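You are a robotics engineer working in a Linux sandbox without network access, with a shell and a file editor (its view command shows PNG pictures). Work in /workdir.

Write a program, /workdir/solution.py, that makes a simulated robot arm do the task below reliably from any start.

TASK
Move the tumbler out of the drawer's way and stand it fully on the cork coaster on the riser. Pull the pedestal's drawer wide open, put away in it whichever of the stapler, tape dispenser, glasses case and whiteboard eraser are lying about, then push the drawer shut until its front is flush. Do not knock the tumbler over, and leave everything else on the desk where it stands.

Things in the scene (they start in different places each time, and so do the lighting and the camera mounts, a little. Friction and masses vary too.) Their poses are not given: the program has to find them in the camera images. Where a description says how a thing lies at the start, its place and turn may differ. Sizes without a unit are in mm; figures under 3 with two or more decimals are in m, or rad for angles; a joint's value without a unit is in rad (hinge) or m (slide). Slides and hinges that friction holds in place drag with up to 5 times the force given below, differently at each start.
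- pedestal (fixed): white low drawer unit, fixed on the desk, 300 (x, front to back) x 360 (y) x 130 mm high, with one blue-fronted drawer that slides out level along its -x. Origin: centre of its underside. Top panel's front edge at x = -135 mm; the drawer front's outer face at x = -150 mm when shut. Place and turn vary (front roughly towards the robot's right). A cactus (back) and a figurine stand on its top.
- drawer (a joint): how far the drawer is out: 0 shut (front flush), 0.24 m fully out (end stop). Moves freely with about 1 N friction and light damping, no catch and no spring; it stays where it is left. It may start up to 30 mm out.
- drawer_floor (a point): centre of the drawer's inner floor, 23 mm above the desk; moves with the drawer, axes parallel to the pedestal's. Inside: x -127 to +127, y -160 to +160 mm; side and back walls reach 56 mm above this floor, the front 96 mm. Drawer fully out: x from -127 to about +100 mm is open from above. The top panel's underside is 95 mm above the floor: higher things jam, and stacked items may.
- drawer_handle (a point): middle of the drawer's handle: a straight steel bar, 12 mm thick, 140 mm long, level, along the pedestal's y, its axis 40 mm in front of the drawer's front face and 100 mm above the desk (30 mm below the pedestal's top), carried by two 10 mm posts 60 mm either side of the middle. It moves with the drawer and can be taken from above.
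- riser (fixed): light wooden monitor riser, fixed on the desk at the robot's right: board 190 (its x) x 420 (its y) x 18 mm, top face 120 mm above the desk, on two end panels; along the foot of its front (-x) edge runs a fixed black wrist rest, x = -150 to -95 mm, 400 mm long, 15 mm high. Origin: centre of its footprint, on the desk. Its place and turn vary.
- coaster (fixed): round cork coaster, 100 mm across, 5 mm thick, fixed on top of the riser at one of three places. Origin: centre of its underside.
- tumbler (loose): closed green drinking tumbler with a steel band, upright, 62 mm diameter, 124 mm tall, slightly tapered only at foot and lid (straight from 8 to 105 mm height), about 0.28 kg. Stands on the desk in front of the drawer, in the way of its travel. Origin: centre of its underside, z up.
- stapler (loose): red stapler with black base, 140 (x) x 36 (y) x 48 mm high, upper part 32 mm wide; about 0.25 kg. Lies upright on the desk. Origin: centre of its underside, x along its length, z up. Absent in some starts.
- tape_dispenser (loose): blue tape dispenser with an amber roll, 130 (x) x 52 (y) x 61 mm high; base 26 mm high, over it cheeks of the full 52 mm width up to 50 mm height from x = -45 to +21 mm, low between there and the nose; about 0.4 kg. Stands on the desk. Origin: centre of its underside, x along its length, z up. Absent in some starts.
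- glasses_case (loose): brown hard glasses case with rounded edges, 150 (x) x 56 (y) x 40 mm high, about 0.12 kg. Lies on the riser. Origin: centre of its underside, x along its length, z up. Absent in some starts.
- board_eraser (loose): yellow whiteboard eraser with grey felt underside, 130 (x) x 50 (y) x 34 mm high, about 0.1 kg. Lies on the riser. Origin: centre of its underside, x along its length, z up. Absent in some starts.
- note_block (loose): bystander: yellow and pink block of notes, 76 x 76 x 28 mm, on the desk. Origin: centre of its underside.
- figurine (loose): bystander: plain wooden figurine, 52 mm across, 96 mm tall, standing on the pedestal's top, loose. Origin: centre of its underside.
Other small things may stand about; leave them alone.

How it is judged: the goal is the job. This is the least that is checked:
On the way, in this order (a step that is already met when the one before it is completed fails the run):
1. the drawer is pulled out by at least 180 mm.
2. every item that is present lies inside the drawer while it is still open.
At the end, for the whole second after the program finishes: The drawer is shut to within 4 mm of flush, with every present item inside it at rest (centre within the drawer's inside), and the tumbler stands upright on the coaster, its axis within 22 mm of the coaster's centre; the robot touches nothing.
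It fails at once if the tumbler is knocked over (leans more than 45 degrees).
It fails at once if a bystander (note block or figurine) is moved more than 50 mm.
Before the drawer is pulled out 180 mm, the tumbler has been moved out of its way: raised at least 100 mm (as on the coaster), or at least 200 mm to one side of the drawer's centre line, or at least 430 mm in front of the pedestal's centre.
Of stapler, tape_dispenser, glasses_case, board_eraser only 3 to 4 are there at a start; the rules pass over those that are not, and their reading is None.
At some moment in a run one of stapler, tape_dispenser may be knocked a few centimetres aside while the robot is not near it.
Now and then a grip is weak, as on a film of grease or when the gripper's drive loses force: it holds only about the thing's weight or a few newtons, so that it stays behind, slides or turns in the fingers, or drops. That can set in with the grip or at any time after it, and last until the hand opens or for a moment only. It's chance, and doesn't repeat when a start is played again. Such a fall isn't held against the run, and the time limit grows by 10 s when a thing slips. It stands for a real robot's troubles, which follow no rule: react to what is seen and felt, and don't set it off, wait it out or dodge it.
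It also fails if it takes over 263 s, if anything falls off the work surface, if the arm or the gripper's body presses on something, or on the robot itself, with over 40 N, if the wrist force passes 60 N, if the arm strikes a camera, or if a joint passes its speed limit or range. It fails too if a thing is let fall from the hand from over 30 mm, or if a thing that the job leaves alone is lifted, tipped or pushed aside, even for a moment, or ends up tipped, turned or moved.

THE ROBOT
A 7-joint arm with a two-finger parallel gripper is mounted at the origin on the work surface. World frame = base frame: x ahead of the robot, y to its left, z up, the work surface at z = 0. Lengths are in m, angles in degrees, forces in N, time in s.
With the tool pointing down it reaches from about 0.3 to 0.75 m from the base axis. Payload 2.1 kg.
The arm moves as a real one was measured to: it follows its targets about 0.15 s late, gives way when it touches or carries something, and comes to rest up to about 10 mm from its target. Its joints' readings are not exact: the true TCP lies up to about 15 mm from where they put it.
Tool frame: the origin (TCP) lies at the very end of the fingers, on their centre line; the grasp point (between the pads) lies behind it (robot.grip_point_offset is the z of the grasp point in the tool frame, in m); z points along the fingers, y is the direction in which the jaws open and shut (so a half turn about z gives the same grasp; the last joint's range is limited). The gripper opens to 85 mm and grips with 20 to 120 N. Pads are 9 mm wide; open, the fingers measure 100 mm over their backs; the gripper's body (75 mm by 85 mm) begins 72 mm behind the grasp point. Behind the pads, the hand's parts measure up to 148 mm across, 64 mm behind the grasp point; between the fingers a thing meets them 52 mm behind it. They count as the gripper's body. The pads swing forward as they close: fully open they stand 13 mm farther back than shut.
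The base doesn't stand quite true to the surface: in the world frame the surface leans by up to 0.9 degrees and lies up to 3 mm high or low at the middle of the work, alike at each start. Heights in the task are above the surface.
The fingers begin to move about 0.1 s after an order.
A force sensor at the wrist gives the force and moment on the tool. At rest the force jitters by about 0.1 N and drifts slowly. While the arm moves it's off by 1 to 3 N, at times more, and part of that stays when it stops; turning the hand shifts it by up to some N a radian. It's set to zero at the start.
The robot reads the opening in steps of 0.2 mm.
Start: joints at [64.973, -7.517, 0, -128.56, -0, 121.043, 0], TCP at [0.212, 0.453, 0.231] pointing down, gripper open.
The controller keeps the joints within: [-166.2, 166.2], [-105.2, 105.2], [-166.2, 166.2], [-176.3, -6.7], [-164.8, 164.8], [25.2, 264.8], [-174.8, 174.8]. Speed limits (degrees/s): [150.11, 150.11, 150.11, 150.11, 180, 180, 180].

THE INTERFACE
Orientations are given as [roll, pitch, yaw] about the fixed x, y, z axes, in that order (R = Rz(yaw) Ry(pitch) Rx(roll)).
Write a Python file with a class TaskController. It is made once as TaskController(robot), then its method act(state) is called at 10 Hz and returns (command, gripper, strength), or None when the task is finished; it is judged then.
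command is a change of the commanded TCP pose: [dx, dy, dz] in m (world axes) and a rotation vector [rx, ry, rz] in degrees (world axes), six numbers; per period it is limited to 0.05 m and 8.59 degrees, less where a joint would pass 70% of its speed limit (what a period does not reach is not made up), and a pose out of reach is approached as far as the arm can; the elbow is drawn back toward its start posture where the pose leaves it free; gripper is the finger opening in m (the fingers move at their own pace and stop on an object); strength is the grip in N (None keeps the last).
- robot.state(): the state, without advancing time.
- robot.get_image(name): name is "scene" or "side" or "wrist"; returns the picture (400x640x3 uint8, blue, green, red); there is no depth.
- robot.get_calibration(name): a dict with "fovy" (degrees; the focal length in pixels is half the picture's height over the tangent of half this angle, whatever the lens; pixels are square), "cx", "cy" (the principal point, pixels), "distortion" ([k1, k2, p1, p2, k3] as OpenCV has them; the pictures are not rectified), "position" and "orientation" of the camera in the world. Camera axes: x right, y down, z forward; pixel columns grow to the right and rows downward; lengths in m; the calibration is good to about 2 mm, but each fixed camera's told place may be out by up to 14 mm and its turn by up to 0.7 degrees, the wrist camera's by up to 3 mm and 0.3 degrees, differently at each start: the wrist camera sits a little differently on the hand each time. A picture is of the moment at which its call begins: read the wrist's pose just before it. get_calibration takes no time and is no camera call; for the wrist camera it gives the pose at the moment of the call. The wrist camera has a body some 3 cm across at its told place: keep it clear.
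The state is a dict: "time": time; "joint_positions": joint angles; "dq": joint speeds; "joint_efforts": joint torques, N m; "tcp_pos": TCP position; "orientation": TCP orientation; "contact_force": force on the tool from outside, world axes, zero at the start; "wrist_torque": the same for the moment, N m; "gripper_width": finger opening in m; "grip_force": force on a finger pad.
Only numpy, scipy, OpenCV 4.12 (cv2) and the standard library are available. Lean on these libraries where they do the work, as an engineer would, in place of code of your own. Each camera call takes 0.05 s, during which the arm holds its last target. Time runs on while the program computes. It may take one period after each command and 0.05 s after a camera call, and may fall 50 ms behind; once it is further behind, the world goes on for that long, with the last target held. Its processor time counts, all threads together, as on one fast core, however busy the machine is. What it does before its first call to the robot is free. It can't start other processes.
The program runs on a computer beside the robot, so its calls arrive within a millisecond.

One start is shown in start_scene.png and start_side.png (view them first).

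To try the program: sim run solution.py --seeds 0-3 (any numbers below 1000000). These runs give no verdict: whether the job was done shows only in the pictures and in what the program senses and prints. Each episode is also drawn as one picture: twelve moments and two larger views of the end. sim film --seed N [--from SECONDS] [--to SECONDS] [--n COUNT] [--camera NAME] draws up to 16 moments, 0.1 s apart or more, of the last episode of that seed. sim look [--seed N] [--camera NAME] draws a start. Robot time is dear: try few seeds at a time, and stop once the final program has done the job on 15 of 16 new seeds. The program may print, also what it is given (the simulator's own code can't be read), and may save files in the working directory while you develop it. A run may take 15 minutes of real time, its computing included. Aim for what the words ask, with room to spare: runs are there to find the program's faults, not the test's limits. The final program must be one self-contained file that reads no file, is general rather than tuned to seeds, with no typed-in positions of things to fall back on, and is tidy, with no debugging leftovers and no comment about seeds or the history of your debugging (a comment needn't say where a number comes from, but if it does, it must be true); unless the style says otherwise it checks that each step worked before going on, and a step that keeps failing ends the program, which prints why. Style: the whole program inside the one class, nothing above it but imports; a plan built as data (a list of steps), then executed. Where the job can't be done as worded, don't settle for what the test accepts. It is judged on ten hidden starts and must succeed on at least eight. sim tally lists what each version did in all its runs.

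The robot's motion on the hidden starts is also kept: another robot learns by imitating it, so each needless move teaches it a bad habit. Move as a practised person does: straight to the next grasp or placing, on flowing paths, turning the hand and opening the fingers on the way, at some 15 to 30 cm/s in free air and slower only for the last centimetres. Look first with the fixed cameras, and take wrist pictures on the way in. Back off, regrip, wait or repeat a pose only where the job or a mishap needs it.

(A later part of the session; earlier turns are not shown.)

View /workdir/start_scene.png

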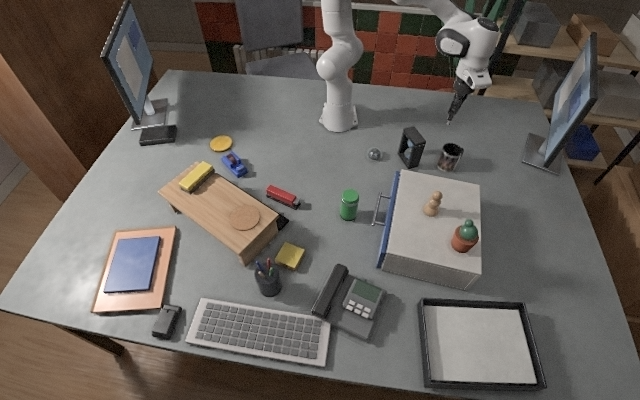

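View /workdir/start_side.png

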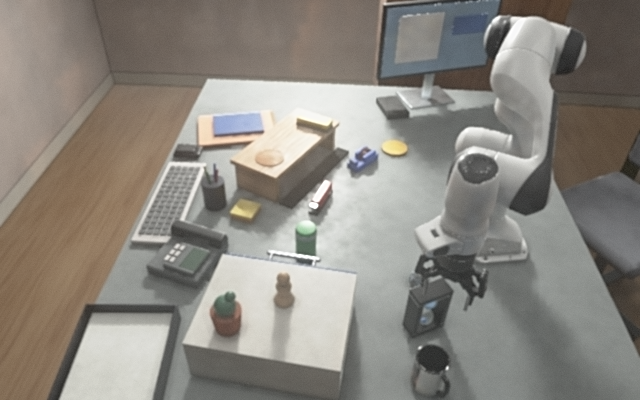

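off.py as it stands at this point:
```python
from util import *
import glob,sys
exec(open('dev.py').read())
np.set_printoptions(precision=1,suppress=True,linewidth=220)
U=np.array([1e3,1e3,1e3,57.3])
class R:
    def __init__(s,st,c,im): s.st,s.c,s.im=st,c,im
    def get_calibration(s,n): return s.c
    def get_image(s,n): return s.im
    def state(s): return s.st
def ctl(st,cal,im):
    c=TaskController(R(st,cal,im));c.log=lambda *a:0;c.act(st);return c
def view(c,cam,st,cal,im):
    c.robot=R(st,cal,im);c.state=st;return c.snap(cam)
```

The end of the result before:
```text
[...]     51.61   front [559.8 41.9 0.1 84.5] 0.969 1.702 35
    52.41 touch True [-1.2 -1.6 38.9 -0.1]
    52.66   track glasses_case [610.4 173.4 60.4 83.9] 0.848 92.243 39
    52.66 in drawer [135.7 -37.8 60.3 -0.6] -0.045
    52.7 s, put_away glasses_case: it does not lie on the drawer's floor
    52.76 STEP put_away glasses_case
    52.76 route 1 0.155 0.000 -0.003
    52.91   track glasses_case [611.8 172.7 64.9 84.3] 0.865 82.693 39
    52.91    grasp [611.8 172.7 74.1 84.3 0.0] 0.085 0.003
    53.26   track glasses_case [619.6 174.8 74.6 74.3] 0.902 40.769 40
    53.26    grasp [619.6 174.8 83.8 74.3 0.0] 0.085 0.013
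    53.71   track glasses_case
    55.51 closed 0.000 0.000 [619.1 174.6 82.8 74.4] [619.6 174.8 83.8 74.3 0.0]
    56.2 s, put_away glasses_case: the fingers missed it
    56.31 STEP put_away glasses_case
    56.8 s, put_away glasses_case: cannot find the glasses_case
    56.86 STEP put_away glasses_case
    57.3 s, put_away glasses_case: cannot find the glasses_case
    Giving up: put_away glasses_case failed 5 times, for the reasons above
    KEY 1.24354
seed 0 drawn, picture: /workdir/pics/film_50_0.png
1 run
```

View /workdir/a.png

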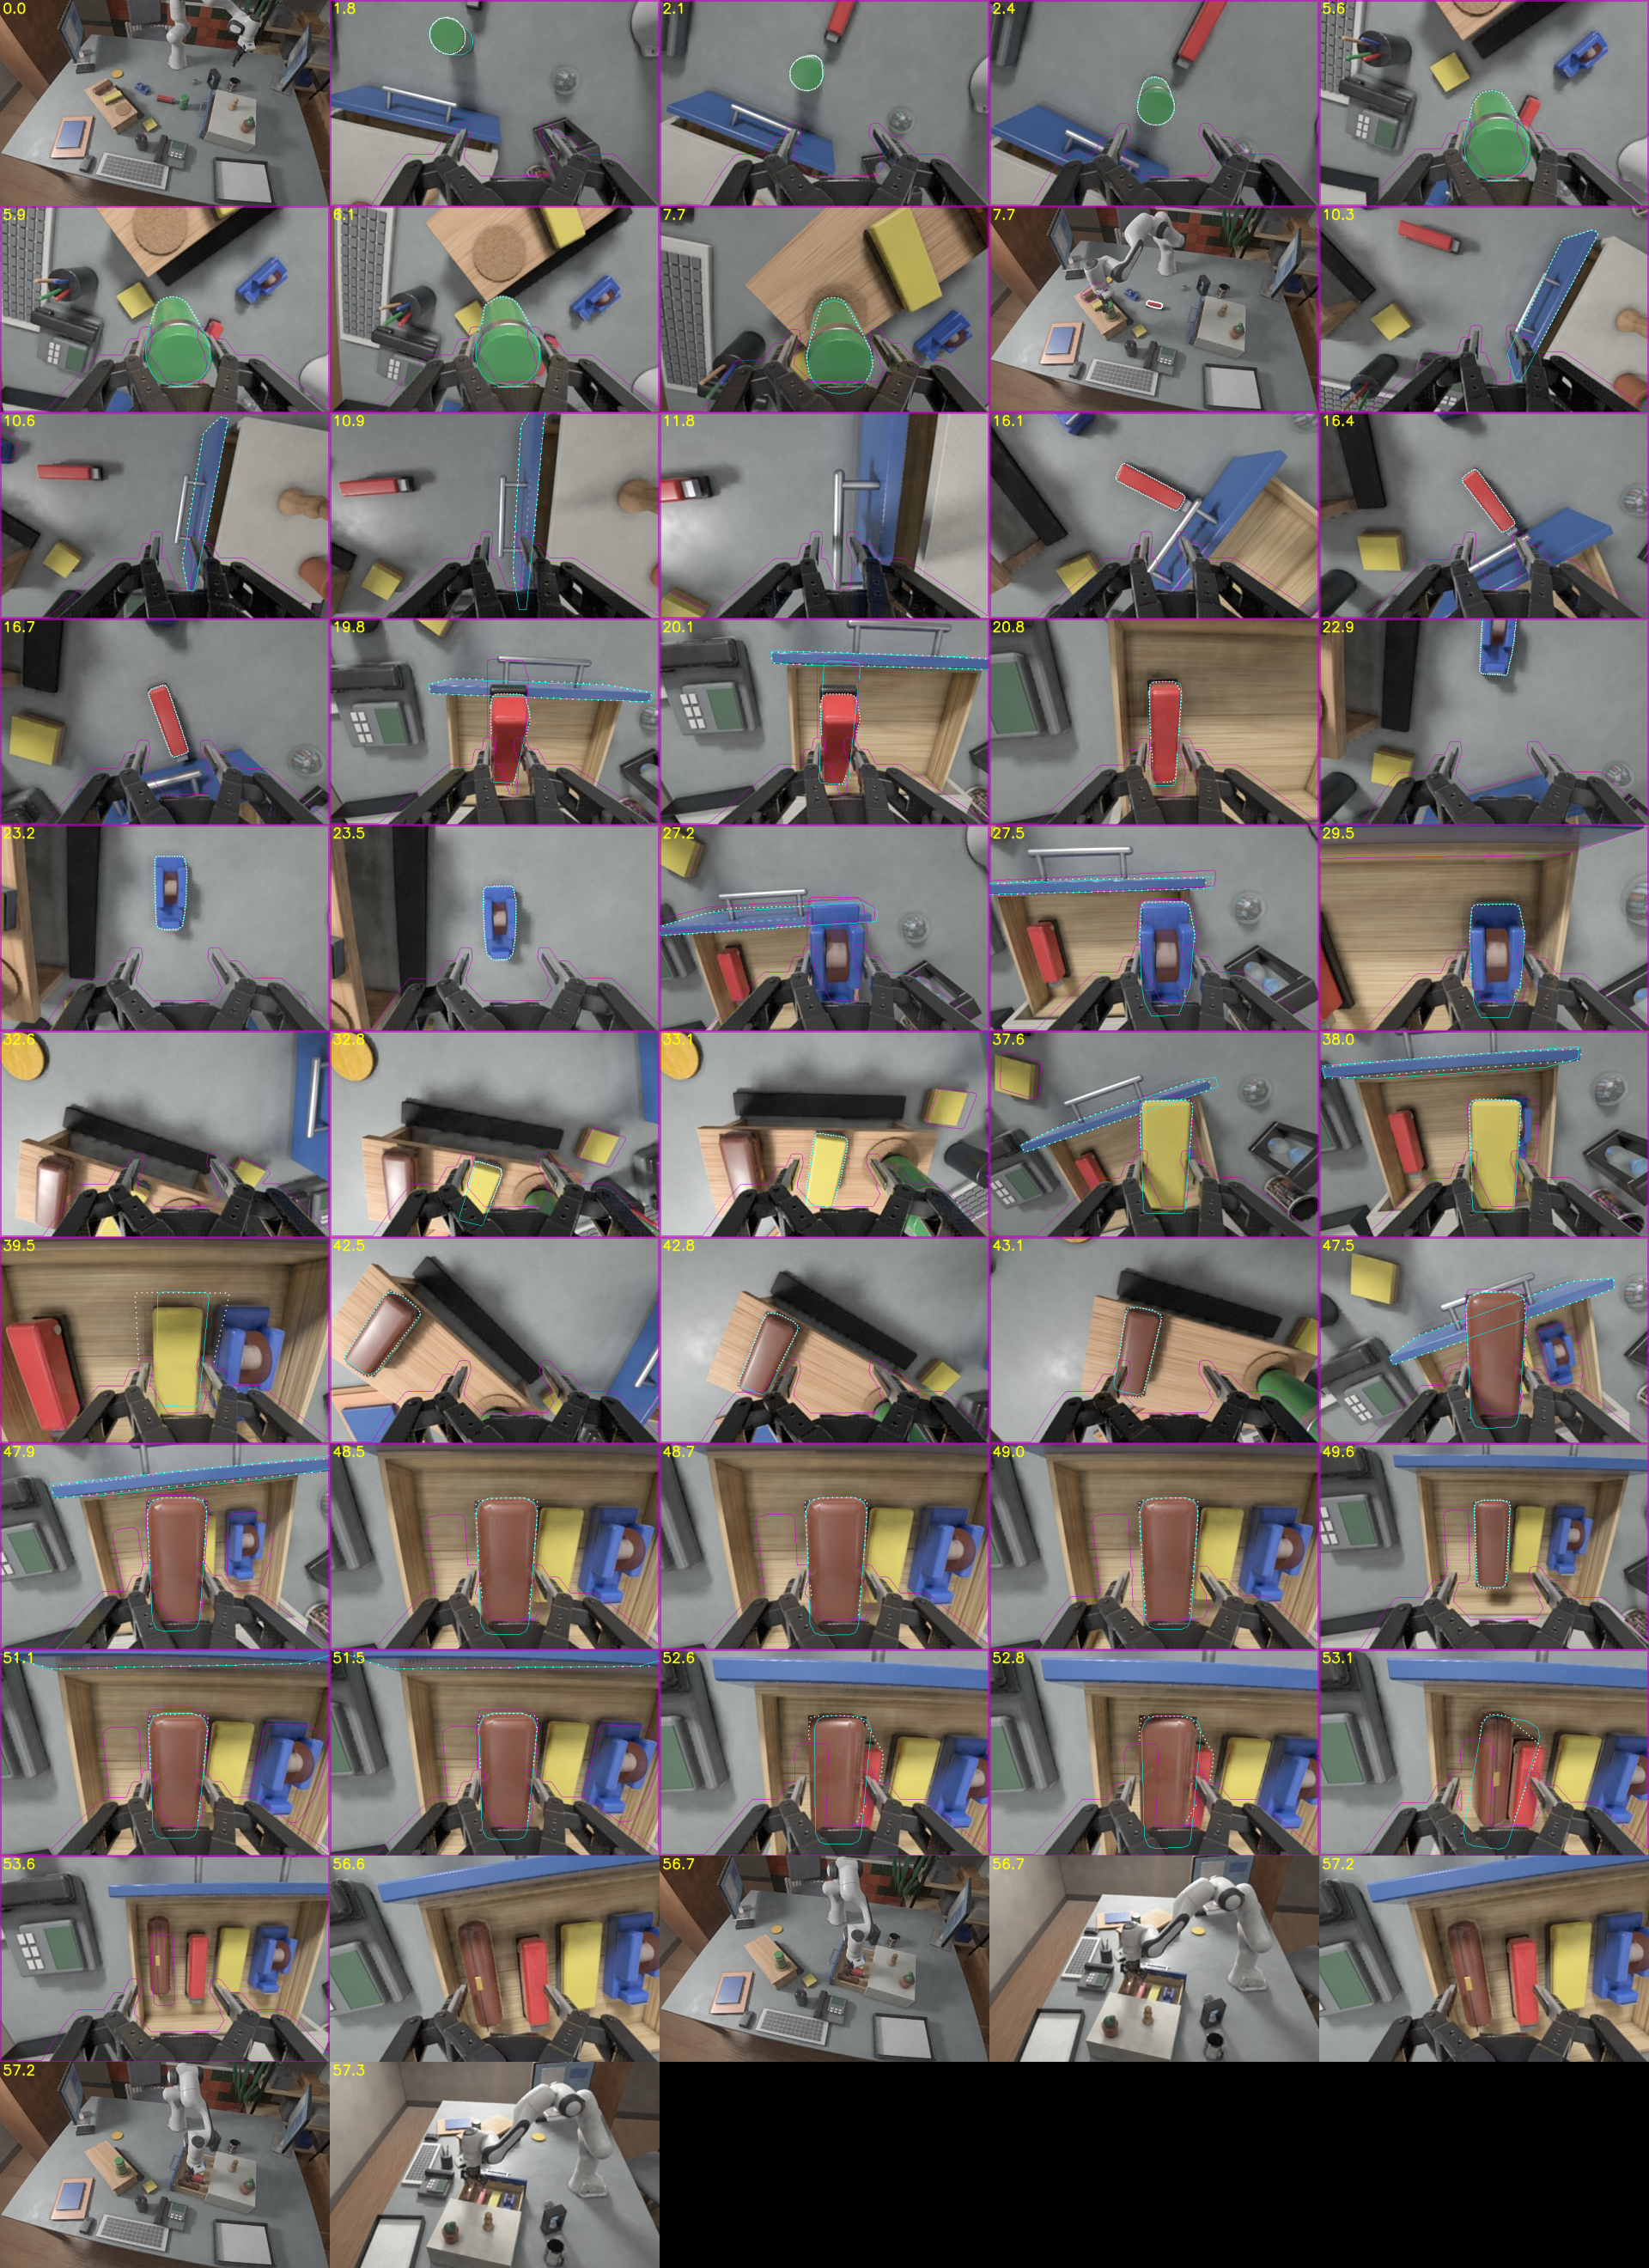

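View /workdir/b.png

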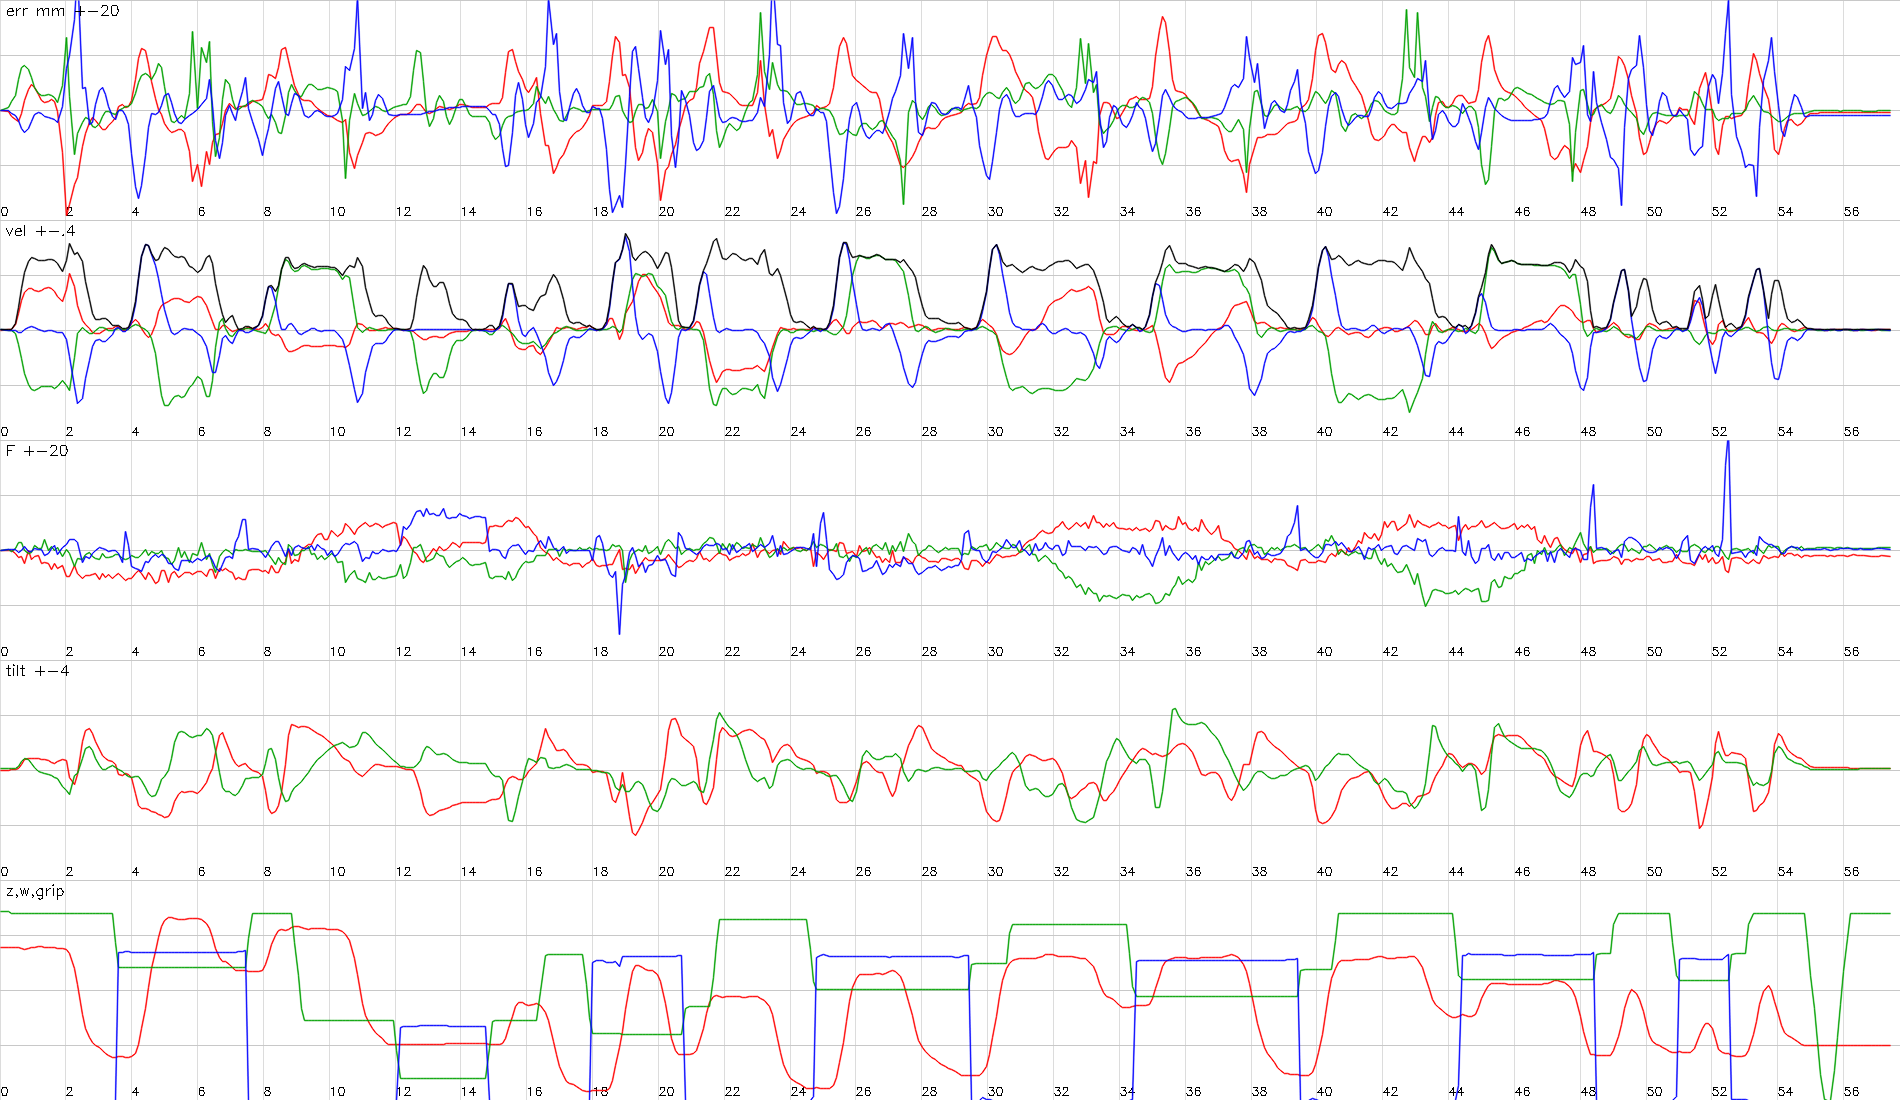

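```bash
cd /workdir; cp data/run0.pkl data/run0a.pkl; cat > t3.py <<'E'
from off import *
pics,shows,tr=pickle.load(open('data/run0a.pkl','rb'))
c=ctl(*pics[0][1:]);out=[]
for t in(7.66,38.0,39.5,56.6):
    p=min((p for p in pics if p[0]=='wrist'),key=lambda p:abs(p[1]['time']-t));v=view(c,*p)
    out+=[p[3],cv2.applyColorMap(np.clip((v.hue-20)*255/40,0,255).astype('u1'),cv2.COLORMAP_TURBO)*(v.chroma>11)[...,None],cv2.applyColorMap((v.chroma/(v.value+1)*255).astype('u1'),cv2.COLORMAP_TURBO)]
    print(t,[(round(float(v.hue[y,x])),round(float(v.chroma[y,x]/v.value[y,x]),2),int(v.value[y,x])) for x,y in((345,200),(230,200),(345,80),(440,210))])
cv2.imwrite('a.png',tile(out,3))
print(max(t[4] for t in tr[1:]))
E
python3 t3.py
```

View /workdir/a.png

```text
7.66 [(107, 0.35, 137), (27, 0.32, 184), (26, 0.35, 177), (27, 0.36, 165)]
38.0 [(49, 0.53, 199), (31, 0.31, 156), (30, 0.34, 104), (31, 0.32, 149)]
39.5 [(55, 0.49, 173), (37, 0.26, 144), (37, 0.3, 129), (226, 0.49, 139)]
56.6 [(28, 0.37, 114), (28, 0.46, 89), (32, 0.38, 117), (22, 0.25, 59)]
0.1201307869999999
```

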